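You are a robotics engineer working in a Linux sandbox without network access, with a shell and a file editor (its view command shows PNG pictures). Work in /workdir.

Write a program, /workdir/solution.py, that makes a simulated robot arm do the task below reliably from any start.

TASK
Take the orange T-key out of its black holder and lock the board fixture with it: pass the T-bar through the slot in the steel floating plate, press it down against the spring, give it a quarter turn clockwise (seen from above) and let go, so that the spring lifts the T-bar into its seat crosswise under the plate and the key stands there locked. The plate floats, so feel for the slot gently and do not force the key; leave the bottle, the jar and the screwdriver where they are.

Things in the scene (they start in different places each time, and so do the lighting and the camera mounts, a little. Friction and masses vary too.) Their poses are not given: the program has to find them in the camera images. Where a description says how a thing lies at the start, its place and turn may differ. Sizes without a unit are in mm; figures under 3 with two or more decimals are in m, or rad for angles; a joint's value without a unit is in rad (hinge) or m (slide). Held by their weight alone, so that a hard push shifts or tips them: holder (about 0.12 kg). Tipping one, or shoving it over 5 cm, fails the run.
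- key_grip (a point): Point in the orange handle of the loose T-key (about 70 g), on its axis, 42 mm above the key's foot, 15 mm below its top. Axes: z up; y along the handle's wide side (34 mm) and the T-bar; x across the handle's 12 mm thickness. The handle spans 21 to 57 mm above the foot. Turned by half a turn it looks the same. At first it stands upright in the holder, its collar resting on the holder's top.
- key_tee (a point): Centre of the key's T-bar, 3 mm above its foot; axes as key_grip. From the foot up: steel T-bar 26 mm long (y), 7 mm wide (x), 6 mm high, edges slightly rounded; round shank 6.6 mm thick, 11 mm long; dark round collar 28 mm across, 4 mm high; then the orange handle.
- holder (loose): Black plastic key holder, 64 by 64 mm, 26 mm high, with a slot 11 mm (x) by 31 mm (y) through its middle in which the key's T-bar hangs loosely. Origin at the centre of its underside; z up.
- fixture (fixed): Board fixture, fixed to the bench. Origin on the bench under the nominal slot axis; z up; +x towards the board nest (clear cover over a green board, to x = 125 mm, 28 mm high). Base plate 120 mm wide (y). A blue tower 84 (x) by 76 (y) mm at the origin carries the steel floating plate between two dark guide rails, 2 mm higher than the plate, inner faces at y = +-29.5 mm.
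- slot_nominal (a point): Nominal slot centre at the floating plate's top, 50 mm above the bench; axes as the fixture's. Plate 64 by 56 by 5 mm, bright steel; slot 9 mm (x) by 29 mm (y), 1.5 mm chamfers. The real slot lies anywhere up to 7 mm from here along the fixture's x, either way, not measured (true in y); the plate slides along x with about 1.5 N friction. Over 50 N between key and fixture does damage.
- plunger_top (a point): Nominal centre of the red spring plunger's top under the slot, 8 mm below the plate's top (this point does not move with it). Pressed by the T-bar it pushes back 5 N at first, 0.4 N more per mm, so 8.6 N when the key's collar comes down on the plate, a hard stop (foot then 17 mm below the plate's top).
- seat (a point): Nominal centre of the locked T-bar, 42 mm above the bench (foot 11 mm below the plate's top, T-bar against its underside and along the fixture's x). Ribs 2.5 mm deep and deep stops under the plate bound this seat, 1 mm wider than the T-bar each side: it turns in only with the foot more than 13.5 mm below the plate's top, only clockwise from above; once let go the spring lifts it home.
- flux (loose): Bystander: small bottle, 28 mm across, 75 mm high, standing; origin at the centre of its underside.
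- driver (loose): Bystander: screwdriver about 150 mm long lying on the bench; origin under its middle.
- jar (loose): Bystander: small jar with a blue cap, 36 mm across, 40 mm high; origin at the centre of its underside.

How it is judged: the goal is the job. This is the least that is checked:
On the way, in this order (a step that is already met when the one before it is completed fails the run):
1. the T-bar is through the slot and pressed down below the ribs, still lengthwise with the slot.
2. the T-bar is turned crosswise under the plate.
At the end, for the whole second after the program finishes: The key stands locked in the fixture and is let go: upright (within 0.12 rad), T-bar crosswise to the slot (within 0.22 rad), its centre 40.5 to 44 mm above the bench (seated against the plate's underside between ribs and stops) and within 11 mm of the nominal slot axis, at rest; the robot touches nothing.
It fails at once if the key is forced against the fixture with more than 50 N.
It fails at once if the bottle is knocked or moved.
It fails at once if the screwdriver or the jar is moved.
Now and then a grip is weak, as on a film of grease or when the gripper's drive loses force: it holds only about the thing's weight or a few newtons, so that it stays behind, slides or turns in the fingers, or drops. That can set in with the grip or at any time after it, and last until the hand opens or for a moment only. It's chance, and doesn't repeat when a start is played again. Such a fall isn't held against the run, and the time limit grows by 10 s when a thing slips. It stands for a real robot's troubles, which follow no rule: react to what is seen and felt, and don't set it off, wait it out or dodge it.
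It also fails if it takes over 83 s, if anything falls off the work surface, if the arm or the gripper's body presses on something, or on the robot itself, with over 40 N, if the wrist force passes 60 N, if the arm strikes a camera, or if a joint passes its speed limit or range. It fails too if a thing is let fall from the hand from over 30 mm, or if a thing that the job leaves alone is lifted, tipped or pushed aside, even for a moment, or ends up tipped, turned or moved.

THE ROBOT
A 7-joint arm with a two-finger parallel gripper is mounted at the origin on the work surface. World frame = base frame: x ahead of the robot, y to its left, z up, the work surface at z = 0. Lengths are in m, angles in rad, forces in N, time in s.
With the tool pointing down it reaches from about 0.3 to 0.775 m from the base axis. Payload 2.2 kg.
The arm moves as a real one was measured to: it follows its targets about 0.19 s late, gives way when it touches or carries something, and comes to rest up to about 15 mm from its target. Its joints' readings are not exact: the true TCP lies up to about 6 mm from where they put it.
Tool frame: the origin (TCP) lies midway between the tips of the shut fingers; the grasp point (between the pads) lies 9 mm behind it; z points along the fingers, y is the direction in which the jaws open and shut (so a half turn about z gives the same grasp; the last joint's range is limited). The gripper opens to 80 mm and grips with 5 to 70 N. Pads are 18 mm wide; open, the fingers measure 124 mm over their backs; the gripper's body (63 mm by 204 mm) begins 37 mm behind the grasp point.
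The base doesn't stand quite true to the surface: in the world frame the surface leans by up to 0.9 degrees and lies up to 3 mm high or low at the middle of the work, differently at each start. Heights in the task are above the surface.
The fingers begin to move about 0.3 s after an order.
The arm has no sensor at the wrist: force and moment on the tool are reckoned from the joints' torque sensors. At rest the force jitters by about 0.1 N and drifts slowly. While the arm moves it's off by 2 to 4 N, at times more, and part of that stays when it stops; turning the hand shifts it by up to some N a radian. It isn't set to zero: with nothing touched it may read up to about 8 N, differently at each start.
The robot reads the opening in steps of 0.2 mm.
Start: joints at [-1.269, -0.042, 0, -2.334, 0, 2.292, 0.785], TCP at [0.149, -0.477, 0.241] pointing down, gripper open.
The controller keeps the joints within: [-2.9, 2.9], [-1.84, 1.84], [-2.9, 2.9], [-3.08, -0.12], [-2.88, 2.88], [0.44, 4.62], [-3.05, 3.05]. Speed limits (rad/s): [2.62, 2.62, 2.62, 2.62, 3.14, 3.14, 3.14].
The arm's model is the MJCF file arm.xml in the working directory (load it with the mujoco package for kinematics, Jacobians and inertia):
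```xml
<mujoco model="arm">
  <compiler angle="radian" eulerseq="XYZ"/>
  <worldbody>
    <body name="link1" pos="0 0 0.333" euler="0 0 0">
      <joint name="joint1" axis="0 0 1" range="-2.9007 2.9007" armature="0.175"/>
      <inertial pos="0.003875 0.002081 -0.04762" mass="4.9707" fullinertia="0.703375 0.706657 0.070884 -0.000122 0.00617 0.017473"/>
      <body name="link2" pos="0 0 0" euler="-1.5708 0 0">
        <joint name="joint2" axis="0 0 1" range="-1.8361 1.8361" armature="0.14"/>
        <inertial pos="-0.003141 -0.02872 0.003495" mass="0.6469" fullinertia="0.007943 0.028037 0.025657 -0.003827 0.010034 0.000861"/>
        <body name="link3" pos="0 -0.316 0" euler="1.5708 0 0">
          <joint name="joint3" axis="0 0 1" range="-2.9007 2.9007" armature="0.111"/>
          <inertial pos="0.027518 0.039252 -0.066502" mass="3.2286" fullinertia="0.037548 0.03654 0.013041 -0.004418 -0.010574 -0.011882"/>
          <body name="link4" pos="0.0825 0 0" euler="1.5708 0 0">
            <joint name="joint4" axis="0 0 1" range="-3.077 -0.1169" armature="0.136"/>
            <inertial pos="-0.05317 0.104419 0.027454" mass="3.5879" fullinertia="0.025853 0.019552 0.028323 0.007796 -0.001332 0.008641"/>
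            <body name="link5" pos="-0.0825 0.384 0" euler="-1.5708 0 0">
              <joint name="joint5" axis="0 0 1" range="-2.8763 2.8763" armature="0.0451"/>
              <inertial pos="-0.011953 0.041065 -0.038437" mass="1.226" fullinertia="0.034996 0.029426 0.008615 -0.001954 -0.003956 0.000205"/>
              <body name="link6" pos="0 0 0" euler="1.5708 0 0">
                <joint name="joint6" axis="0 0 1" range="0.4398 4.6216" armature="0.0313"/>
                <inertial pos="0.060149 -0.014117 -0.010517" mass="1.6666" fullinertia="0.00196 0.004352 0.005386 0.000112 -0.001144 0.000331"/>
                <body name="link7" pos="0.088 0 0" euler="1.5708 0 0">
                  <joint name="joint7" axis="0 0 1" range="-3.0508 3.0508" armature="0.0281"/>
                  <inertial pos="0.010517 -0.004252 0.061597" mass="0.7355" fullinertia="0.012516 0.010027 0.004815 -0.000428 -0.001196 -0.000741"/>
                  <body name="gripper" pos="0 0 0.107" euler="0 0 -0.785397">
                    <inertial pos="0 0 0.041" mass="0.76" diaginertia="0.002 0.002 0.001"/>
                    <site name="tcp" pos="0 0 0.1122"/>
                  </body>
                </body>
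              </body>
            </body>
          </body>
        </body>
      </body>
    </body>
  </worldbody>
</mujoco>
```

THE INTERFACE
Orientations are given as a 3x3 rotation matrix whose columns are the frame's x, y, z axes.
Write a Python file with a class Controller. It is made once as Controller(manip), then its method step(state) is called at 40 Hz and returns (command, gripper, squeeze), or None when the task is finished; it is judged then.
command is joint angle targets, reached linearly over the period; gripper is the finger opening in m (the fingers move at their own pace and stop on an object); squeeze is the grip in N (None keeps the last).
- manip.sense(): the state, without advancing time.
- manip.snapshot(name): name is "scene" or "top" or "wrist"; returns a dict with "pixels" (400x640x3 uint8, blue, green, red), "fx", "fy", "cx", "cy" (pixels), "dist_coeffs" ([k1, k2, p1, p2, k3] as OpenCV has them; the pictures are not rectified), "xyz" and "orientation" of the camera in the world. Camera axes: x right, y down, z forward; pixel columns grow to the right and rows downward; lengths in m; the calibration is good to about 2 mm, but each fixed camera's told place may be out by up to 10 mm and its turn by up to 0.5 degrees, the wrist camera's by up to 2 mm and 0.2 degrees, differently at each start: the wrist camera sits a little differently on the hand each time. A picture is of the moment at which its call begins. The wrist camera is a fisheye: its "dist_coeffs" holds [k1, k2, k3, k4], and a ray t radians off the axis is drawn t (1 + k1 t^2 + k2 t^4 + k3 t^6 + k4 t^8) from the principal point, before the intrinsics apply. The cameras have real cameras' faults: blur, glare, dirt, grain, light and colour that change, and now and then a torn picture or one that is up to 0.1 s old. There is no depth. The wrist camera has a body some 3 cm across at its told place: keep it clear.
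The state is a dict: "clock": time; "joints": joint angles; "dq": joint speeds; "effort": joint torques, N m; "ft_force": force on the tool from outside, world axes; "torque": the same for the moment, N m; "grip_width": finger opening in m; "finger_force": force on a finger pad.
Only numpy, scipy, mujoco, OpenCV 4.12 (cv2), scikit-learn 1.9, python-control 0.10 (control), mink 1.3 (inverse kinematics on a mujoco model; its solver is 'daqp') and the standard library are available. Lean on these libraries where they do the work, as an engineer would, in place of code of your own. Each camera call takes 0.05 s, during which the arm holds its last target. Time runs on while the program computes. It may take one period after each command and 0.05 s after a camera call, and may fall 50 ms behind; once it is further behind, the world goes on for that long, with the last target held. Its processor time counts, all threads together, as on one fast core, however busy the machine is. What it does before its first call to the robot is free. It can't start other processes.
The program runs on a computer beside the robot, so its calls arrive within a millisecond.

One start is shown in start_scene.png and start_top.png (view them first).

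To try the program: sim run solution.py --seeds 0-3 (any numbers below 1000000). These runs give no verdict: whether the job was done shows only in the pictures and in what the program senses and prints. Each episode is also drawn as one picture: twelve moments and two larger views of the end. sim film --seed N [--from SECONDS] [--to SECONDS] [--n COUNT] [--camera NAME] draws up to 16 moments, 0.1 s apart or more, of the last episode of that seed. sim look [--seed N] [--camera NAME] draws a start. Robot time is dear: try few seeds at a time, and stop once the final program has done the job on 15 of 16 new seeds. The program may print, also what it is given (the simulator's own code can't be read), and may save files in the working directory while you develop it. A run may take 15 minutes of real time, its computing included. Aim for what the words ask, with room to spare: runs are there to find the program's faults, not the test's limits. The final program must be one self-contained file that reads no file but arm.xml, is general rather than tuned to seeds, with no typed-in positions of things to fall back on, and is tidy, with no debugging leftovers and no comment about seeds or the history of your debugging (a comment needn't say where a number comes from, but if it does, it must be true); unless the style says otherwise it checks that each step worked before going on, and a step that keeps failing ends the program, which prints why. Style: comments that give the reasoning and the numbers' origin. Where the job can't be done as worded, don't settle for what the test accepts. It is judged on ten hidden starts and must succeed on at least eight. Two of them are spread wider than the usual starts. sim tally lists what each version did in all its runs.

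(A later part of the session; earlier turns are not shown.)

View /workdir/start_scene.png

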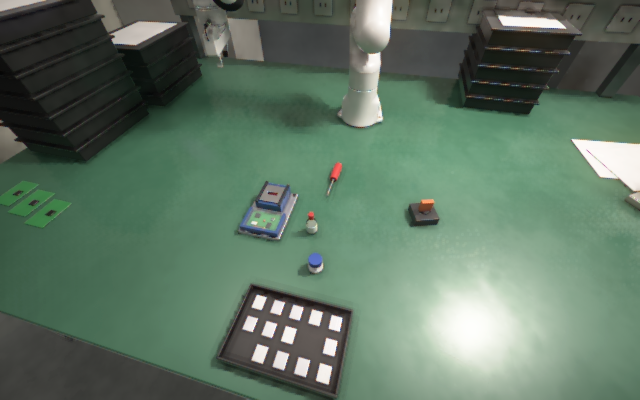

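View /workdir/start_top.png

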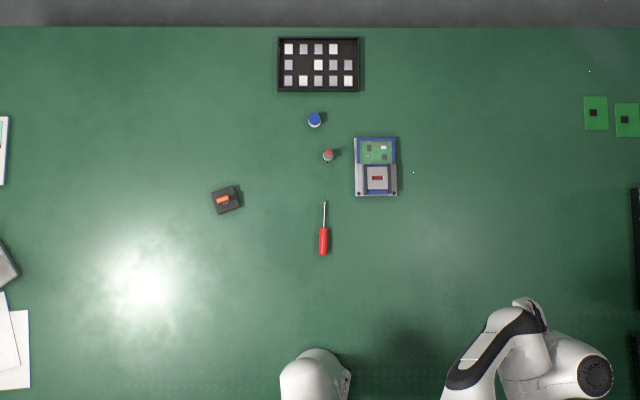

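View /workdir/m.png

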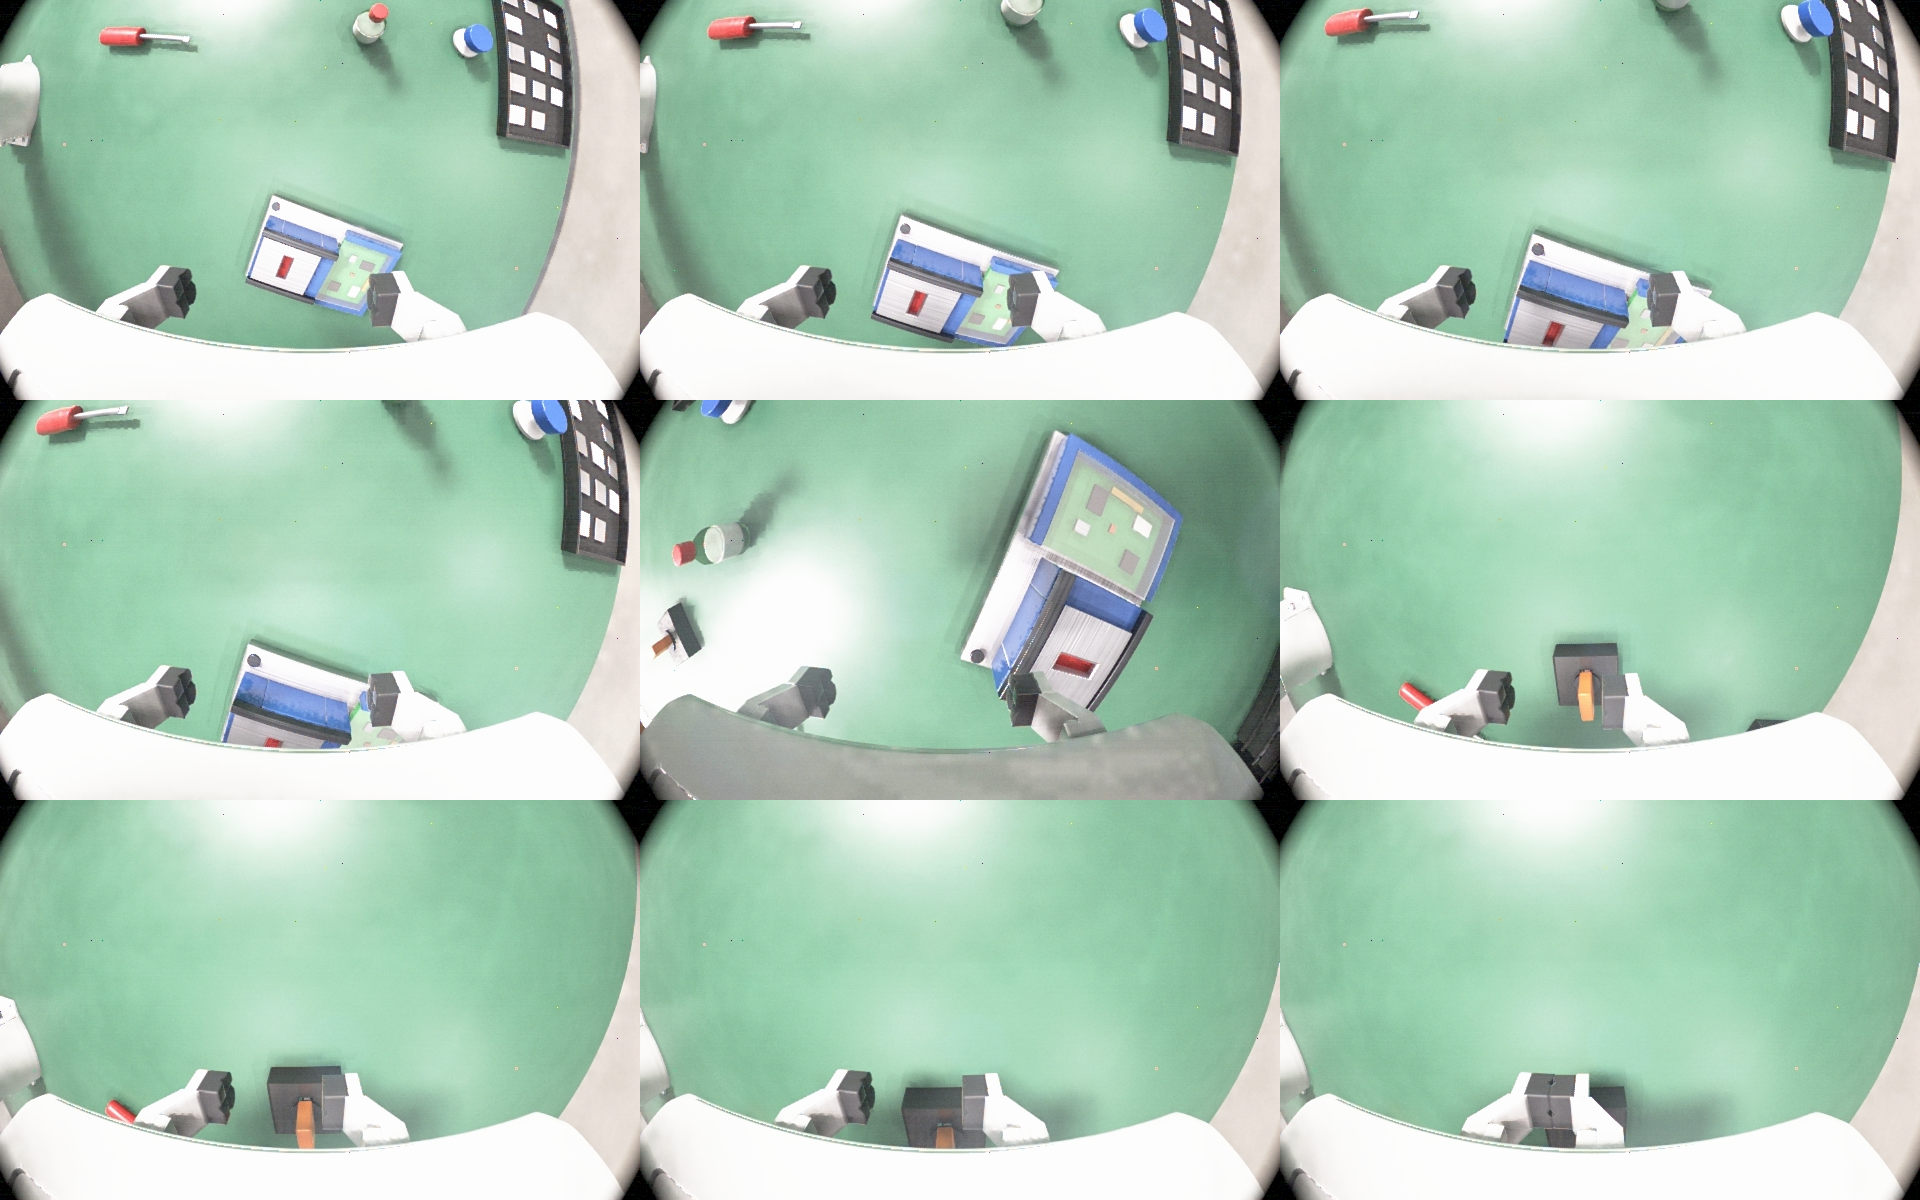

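```bash
cd /workdir; python -c "
import cv2,numpy as np,pickle
st,d=pickle.load(open('data/start_0.pkl','rb'))
log,pics=pickle.load(open('data/ex1.pkl','rb'))
a=np.hstack([d['top'][0]['pixels'],cv2.imread('start_top.png')])
b=cv2.resize(pics[5][2][0]['pixels'][20:340,310:566],None,fx=2.5,fy=2.5,interpolation=cv2.INTER_CUBIC)
c=cv2.resize(pics[6][2][0]['pixels'][200:360,240:368],None,fx=5,fy=5,interpolation=cv2.INTER_CUBIC)
cv2.imwrite('m.png',np.vstack([a,np.hstack([b,c])]))"
```

View /workdir/m.png

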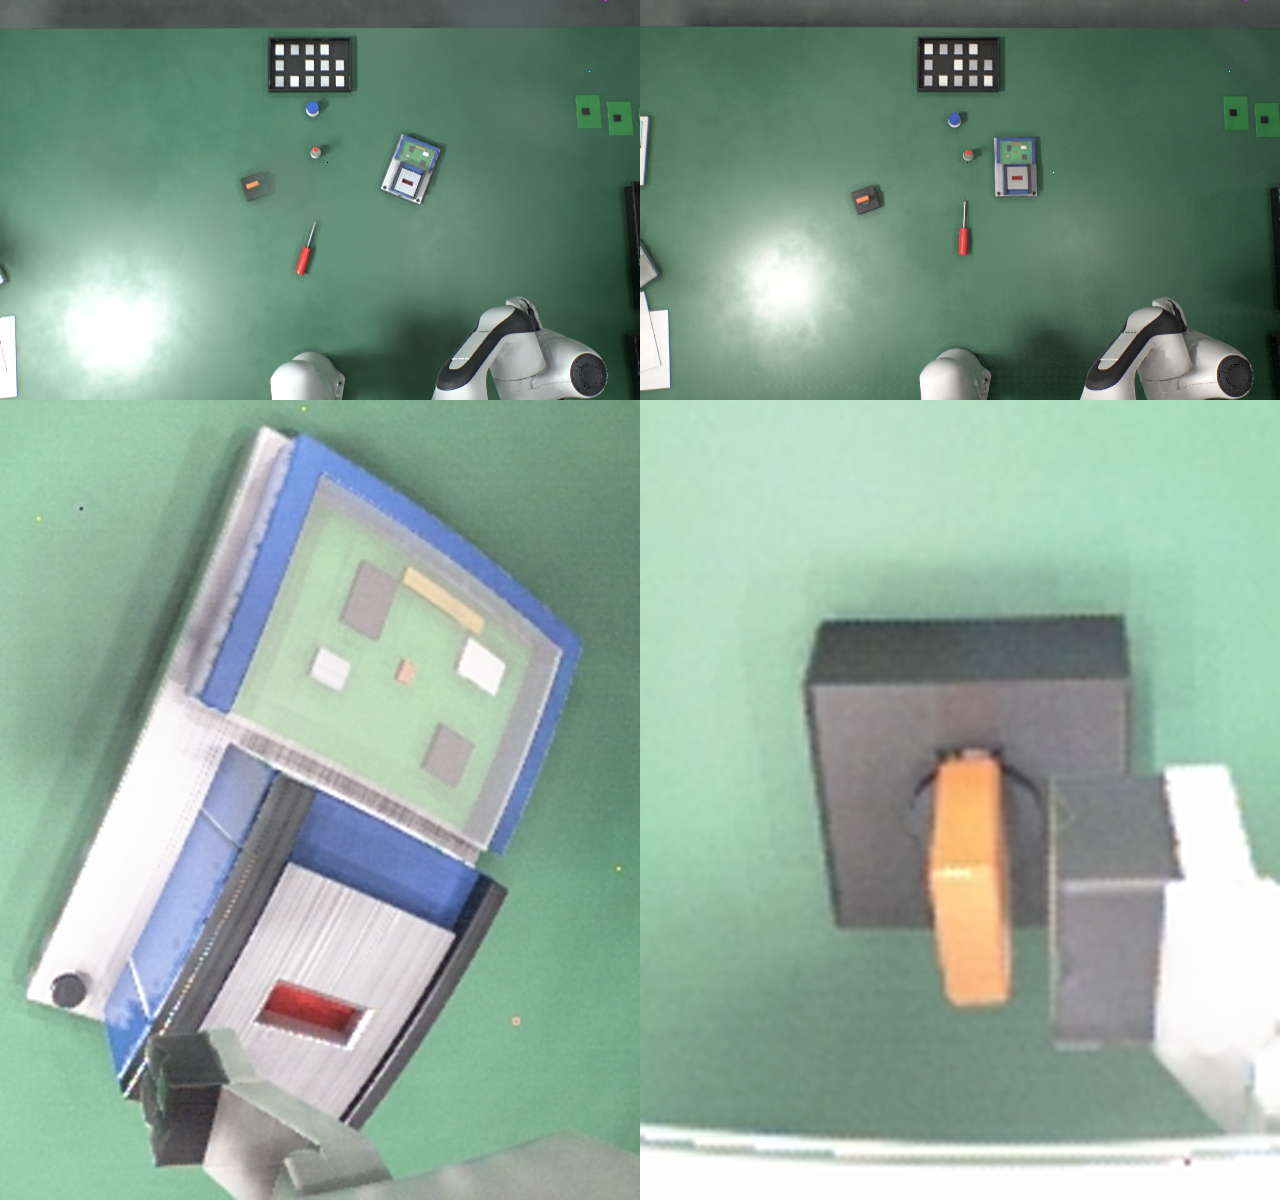

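```bash
cd /workdir; cat > dev/id.py <<'E'
import pickle,numpy as np,mujoco
from scipy.optimize import least_squares
from scipy.signal import savgol_filter
import matplotlib; matplotlib.use('Agg'); import matplotlib.pyplot as plt
np.set_printoptions(precision=3,suppress=True,linewidth=200)
log,pics=pickle.load(open('data/ex1.pkl','rb'))
m=mujoco.MjModel.from_xml_path('arm.xml');D=mujoco.MjData(m)
t=np.array([l['clock'] for l in log]);q=np.array([l['joints'] for l in log]);dq=np.array([l['dq'] for l in log]);c=np.array([l['cmd'] for l in log]);ef=np.array([l['effort'] for l in log])
ddq=np.gradient(savgol_filter(dq,5,2,axis=0),t,axis=0)
Js=[];Ma=[];G=[]
for i in range(len(t)):
    D.qpos[:]=q[i];D.qvel[:]=0;mujoco.mj_forward(m,D);J=np.zeros((6,7));mujoco.mj_jacSite(m,D,J[:3],J[3:],0);Js.append(J)
    r=np.zeros(7);mujoco.mj_mulM(m,D,r,ddq[i]);Ma.append(r);G.append(D.qfrc_bias.copy())
Js=np.array(Js);Ma=np.array(Ma);G=np.array(G)
Kq=np.array([40,30,50,25,35,25,10.]);Dq=np.array([4,6,5,5,3,2,1.])
def tau(d,off):
    cd=np.stack([np.interp(t-d,t+.025,c[:,j]) for j in range(7)],1);e=cd-q
    out=[]
    for i in range(len(t)):
        J=Js[i].copy(); J[:3]+=np.cross(J[3:].T,[0,0,off]).T
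        out.append(J.T@(np.array([750]*3+[15]*3)*(J@e[i])-np.array([37]*3+[2]*3)*(J@dq[i]))+Kq*e[i]-Dq*dq[i])
    return np.array(out),e
fig,ax=plt.subplots(7,3,figsize=(20,14))
T,e=tau(.0,.1122); T2,_=tau(.03,.1122)
for j in range(7):
    ax[j,0].plot(t,T[:,j]-Ma[:,j],t,T2[:,j]-Ma[:,j],t,ef[:,j]-G[:,j]-Ma[:,j]); ax[j,1].plot(dq[:,j],T2[:,j]-Ma[:,j],'.',ms=2); ax[j,2].plot(dq[:,j],e[:,j],'.',ms=2)
plt.tight_layout();plt.savefig('m.png',dpi=90)
E
python dev/id.py
```

View /workdir/m.png

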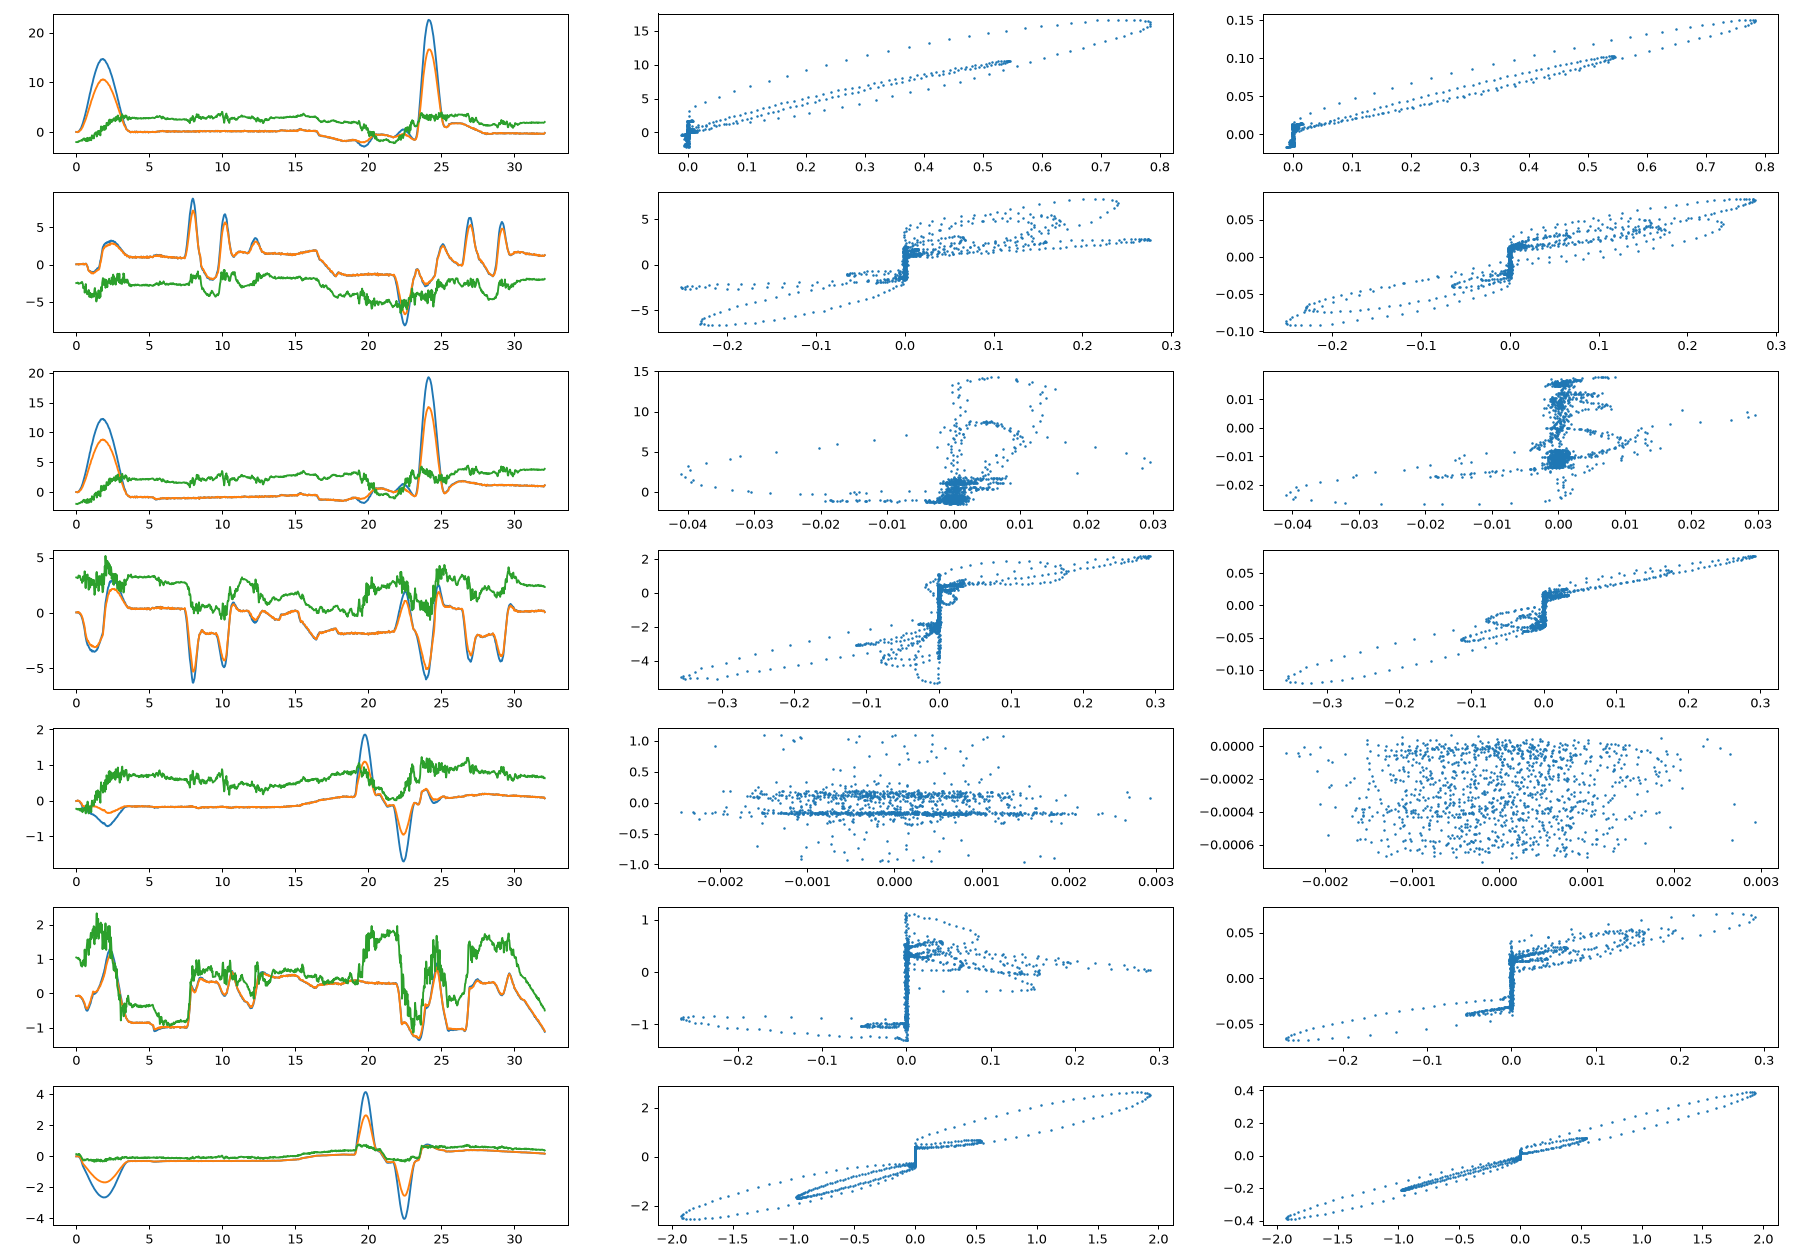

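```bash
cd /workdir; cat >> dev/id.py <<'E'
tt=np.arange(0,t[-1],.005)
from scipy.signal import lfilter
cf=np.stack([np.interp(tt,t+.025,c[:,j]) for j in range(7)],1)
def model(x):
    d,tf,kx,kr,dx,dr,off,sk,sd=x[:9]; fr=x[9:16]; b=x[16:23]
    a=np.exp(-.005/max(tf,1e-4)); cc=lfilter([1-a],[1,-a],cf-cf[0],axis=0)+cf[0]
    e=np.stack([np.interp(t-d,tt,cc[:,j]) for j in range(7)],1)-q
    J=Js.copy(); J[:,:3]+=np.cross(J[:,3:].transpose(0,2,1),[0,0,off]).transpose(0,2,1)
    F=np.array([kx]*3+[kr]*3)*np.einsum('nij,nj->ni',J,e)-np.array([dx]*3+[dr]*3)*np.einsum('nij,nj->ni',J,dq)
    T=np.einsum('nij,ni->nj',J,F)+sk*Kq*e-sd*Dq*dq-Ma
    return T,T-fr*np.sign(dq)-b
mv=np.abs(dq)>.006
x0=np.r_[.05,.03,750,15,37,2,.1,1,1,np.ones(7),np.zeros(7)]
def res(x): return np.r_[model(x)[1][mv],(x[2]-750)*.05,(x[9:]-x0[9:])*.01]
r=least_squares(res,x0,x_scale=np.abs(x0)+.1,loss='soft_l1',f_scale=.2);print(r.x,np.std(r.fun))
T,_=model(r.x)
fig,ax=plt.subplots(7,2,figsize=(20,14))
for j in range(7):
    ax[j,0].plot(t,T[:,j],t,ef[:,j]-G[:,j]-Ma[:,j]); ax[j,1].plot(dq[:,j],T[:,j],'.',ms=2)
plt.tight_layout();plt.savefig('m.png',dpi=80)
E
python dev/id.py
```

View /workdir/m.png

```text
[  0.001   0.081 417.495  18.136  34.052   2.023   0.119   0.729   0.882   0.421   1.      0.444   0.576   1.      0.61    0.36   -0.025  -0.071  -0.042  -0.526  -0.     -0.26    0.031] 0.3763865076836358
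```

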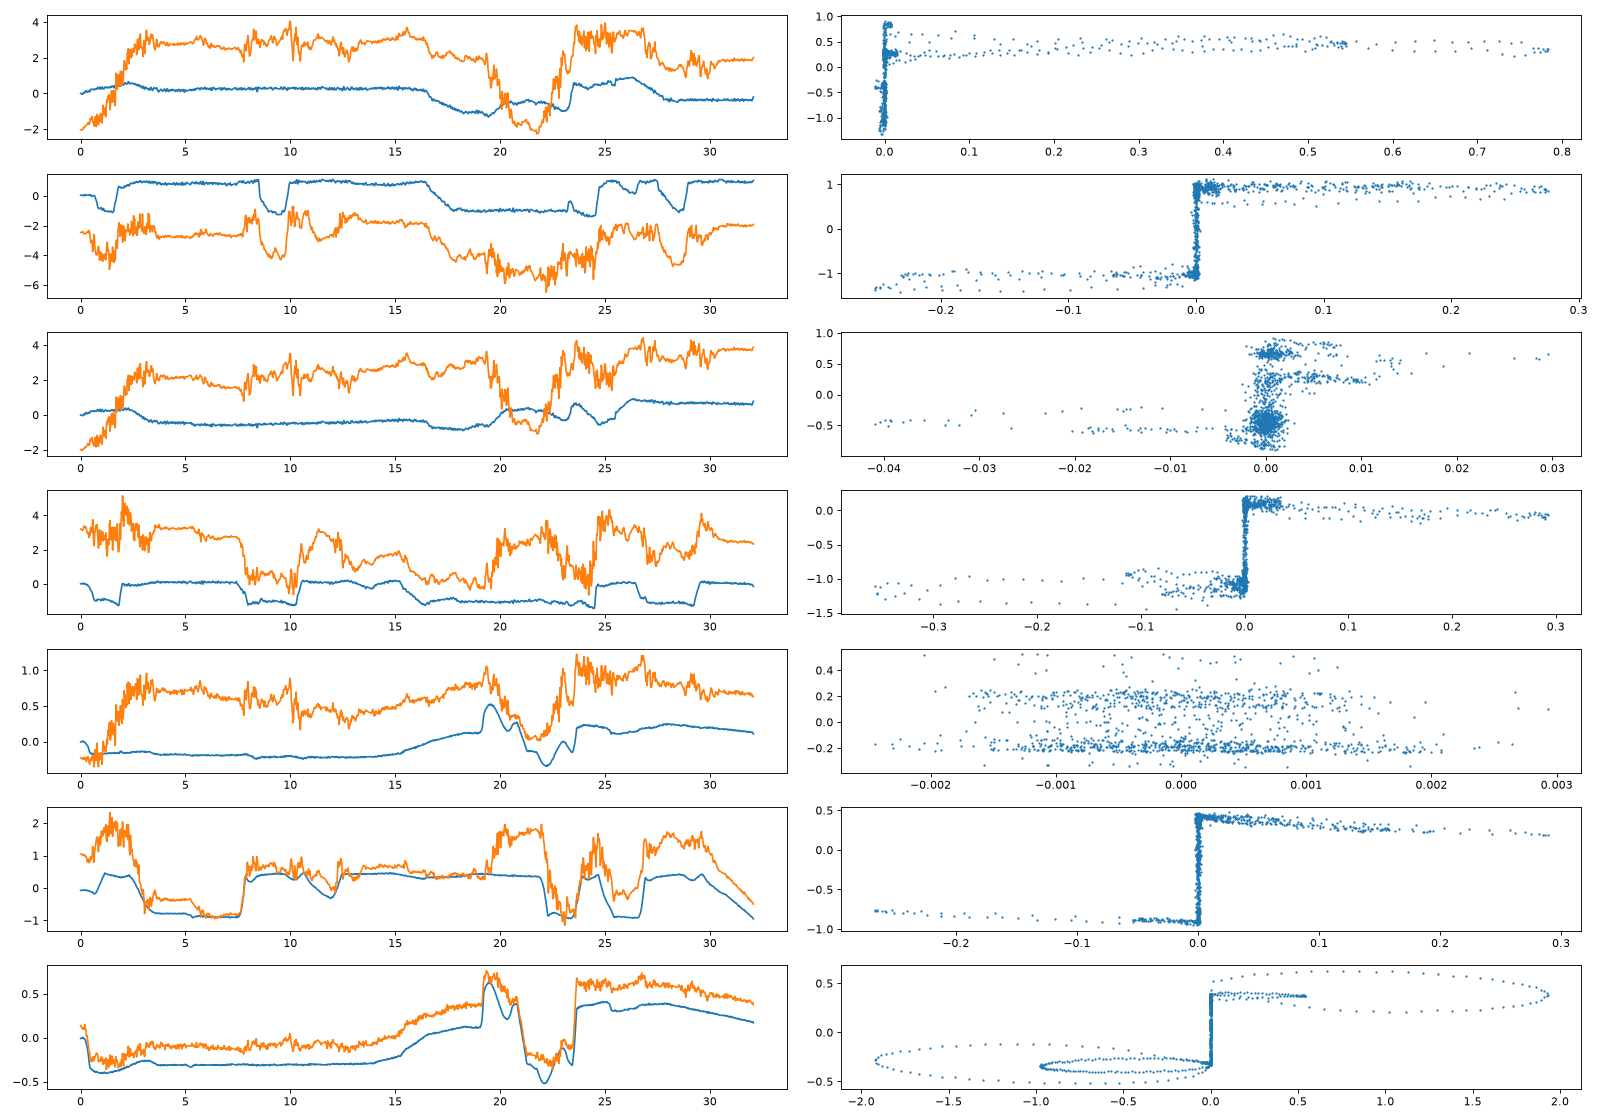

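```bash
cd /workdir; cat >> dev/id.py <<'E'
def model2(x):
    d,tf,kx,kr,dx,dr,off=x[:7]; K=x[7:14];Dd=x[14:21];fr=x[21:28]; b=x[28:35]
    a=np.exp(-.005/max(tf,1e-4)); cc=lfilter([1-a],[1,-a],cf-cf[0],axis=0)+cf[0]
    e=np.stack([np.interp(t-d,tt,cc[:,j]) for j in range(7)],1)-q
    J=Js.copy(); J[:,:3]+=np.cross(J[:,3:].transpose(0,2,1),[0,0,off]).transpose(0,2,1)
    F=np.array([kx]*3+[kr]*3)*np.einsum('nij,nj->ni',J,e)-np.array([dx]*3+[dr]*3)*np.einsum('nij,nj->ni',J,dq)
    T=np.einsum('nij,ni->nj',J,F)+K*e-Dd*dq-Ma
    return T,T-fr*np.sign(dq)-b
for d0,t0 in((.01,.07),(.07,.01)):
  x0=np.r_[d0,t0,420,15,37,2,.11,Kq,Dq,np.ones(7),np.zeros(7)]
  def res(x): return np.r_[model2(x)[1][mv],(x[7:21]/x0[7:21]-1)*2,(x[3]-15)*.3,(x[21:]-x0[21:])*.01]
  r=least_squares(res,x0,x_scale=np.abs(x0)+.1,loss='soft_l1',f_scale=.2);print(r.x,np.std(r.fun))
E
python dev/id.py
cat > dev/sur.py <<'E'
import numpy as np,mujoco
np.set_printoptions(precision=2,suppress=True,linewidth=200)
class Sur:
    def __init__(s,q,seed=0,delay=10,tf=.07):
        r=np.random.default_rng(seed);s.r=r
        s.m=mujoco.MjModel.from_xml_path('arm.xml');s.m.opt.gravity[:]=0;s.m.opt.timestep=.001;s.m.opt.integrator=mujoco.mjtIntegrator.mjINT_IMPLICITFAST
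        s.m.dof_frictionloss[:]=np.array([.5,1.1,.5,.7,.7,.65,.35])*r.uniform(.7,1.4,7); s.m.dof_solimp[:,:2]=.999; s.m.dof_solref[:,0]=.004
        s.b=np.array([0,0,0,.5,0,.25,0])+r.normal(0,.15,7)*[1,2,1,1,.3,.5,.1]
        s.d=mujoco.MjData(s.m);s.d.qpos[:]=q;s.u=q.copy();s.last=q.copy();s.buf=[q.copy()]*delay;s.tf=tf;s.t=0
    def step(s,c):
        for i in range(25):
            s.buf.append(s.last+(c-s.last)*(i+1)/25); s.u+=(s.buf.pop(0)-s.u)*.001/s.tf
            mujoco.mj_step1(s.m,s.d);J=np.zeros((6,7));mujoco.mj_jac(s.m,s.d,J[:3],J[3:],s.d.body('gripper').xpos,s.m.body('gripper').id)
            e=s.u-s.d.qpos;v=s.d.qvel
            s.d.qfrc_applied[:]=J.T@(np.array([420]*3+[15]*3)*(J@e)-np.array([37]*3+[2]*3)*(J@v))+np.array([40,30,50,25,35,25,10])*e-np.array([4,6,5,5,3,2,1])*v+s.b
            mujoco.mj_step2(s.m,s.d)
        s.last=c.copy();s.t+=.025
    def state(s): return dict(clock=s.t,joints=s.d.qpos+s.r.normal(0,2e-5,7),dq=s.d.qvel+s.r.normal(0,1e-3,7))
E
```

```text
[  0.001   0.081 417.495  18.136  34.052   2.023   0.119   0.729   0.882   0.421   1.      0.444   0.576   1.      0.61    0.36   -0.025  -0.071  -0.042  -0.526  -0.     -0.26    0.031] 0.3763865076836358
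[ -0.028   0.106 334.332  14.448  26.139   1.609   0.113  30.091  28.466  36.036  19.465  35.     21.278  -4.773   4.479   5.994   4.731   4.358   3.      1.509  -0.485   0.397   0.992   0.474
   0.569   1.      0.687   0.151  -0.052  -0.136   0.082  -0.462  -0.     -0.236   0.043] 0.1309917887315475
[  0.039  -0.015 332.127  15.438  37.194   2.293   0.123  37.749  23.206  36.75   19.84   35.     18.138  -3.969   6.767   5.961   4.608   5.144   3.      1.802  -0.524   0.514   0.952   0.438
   0.57    1.      0.635   0.172  -0.069  -0.11    0.119  -0.457   0.     -0.221   0.045] 0.13601393302028122
```

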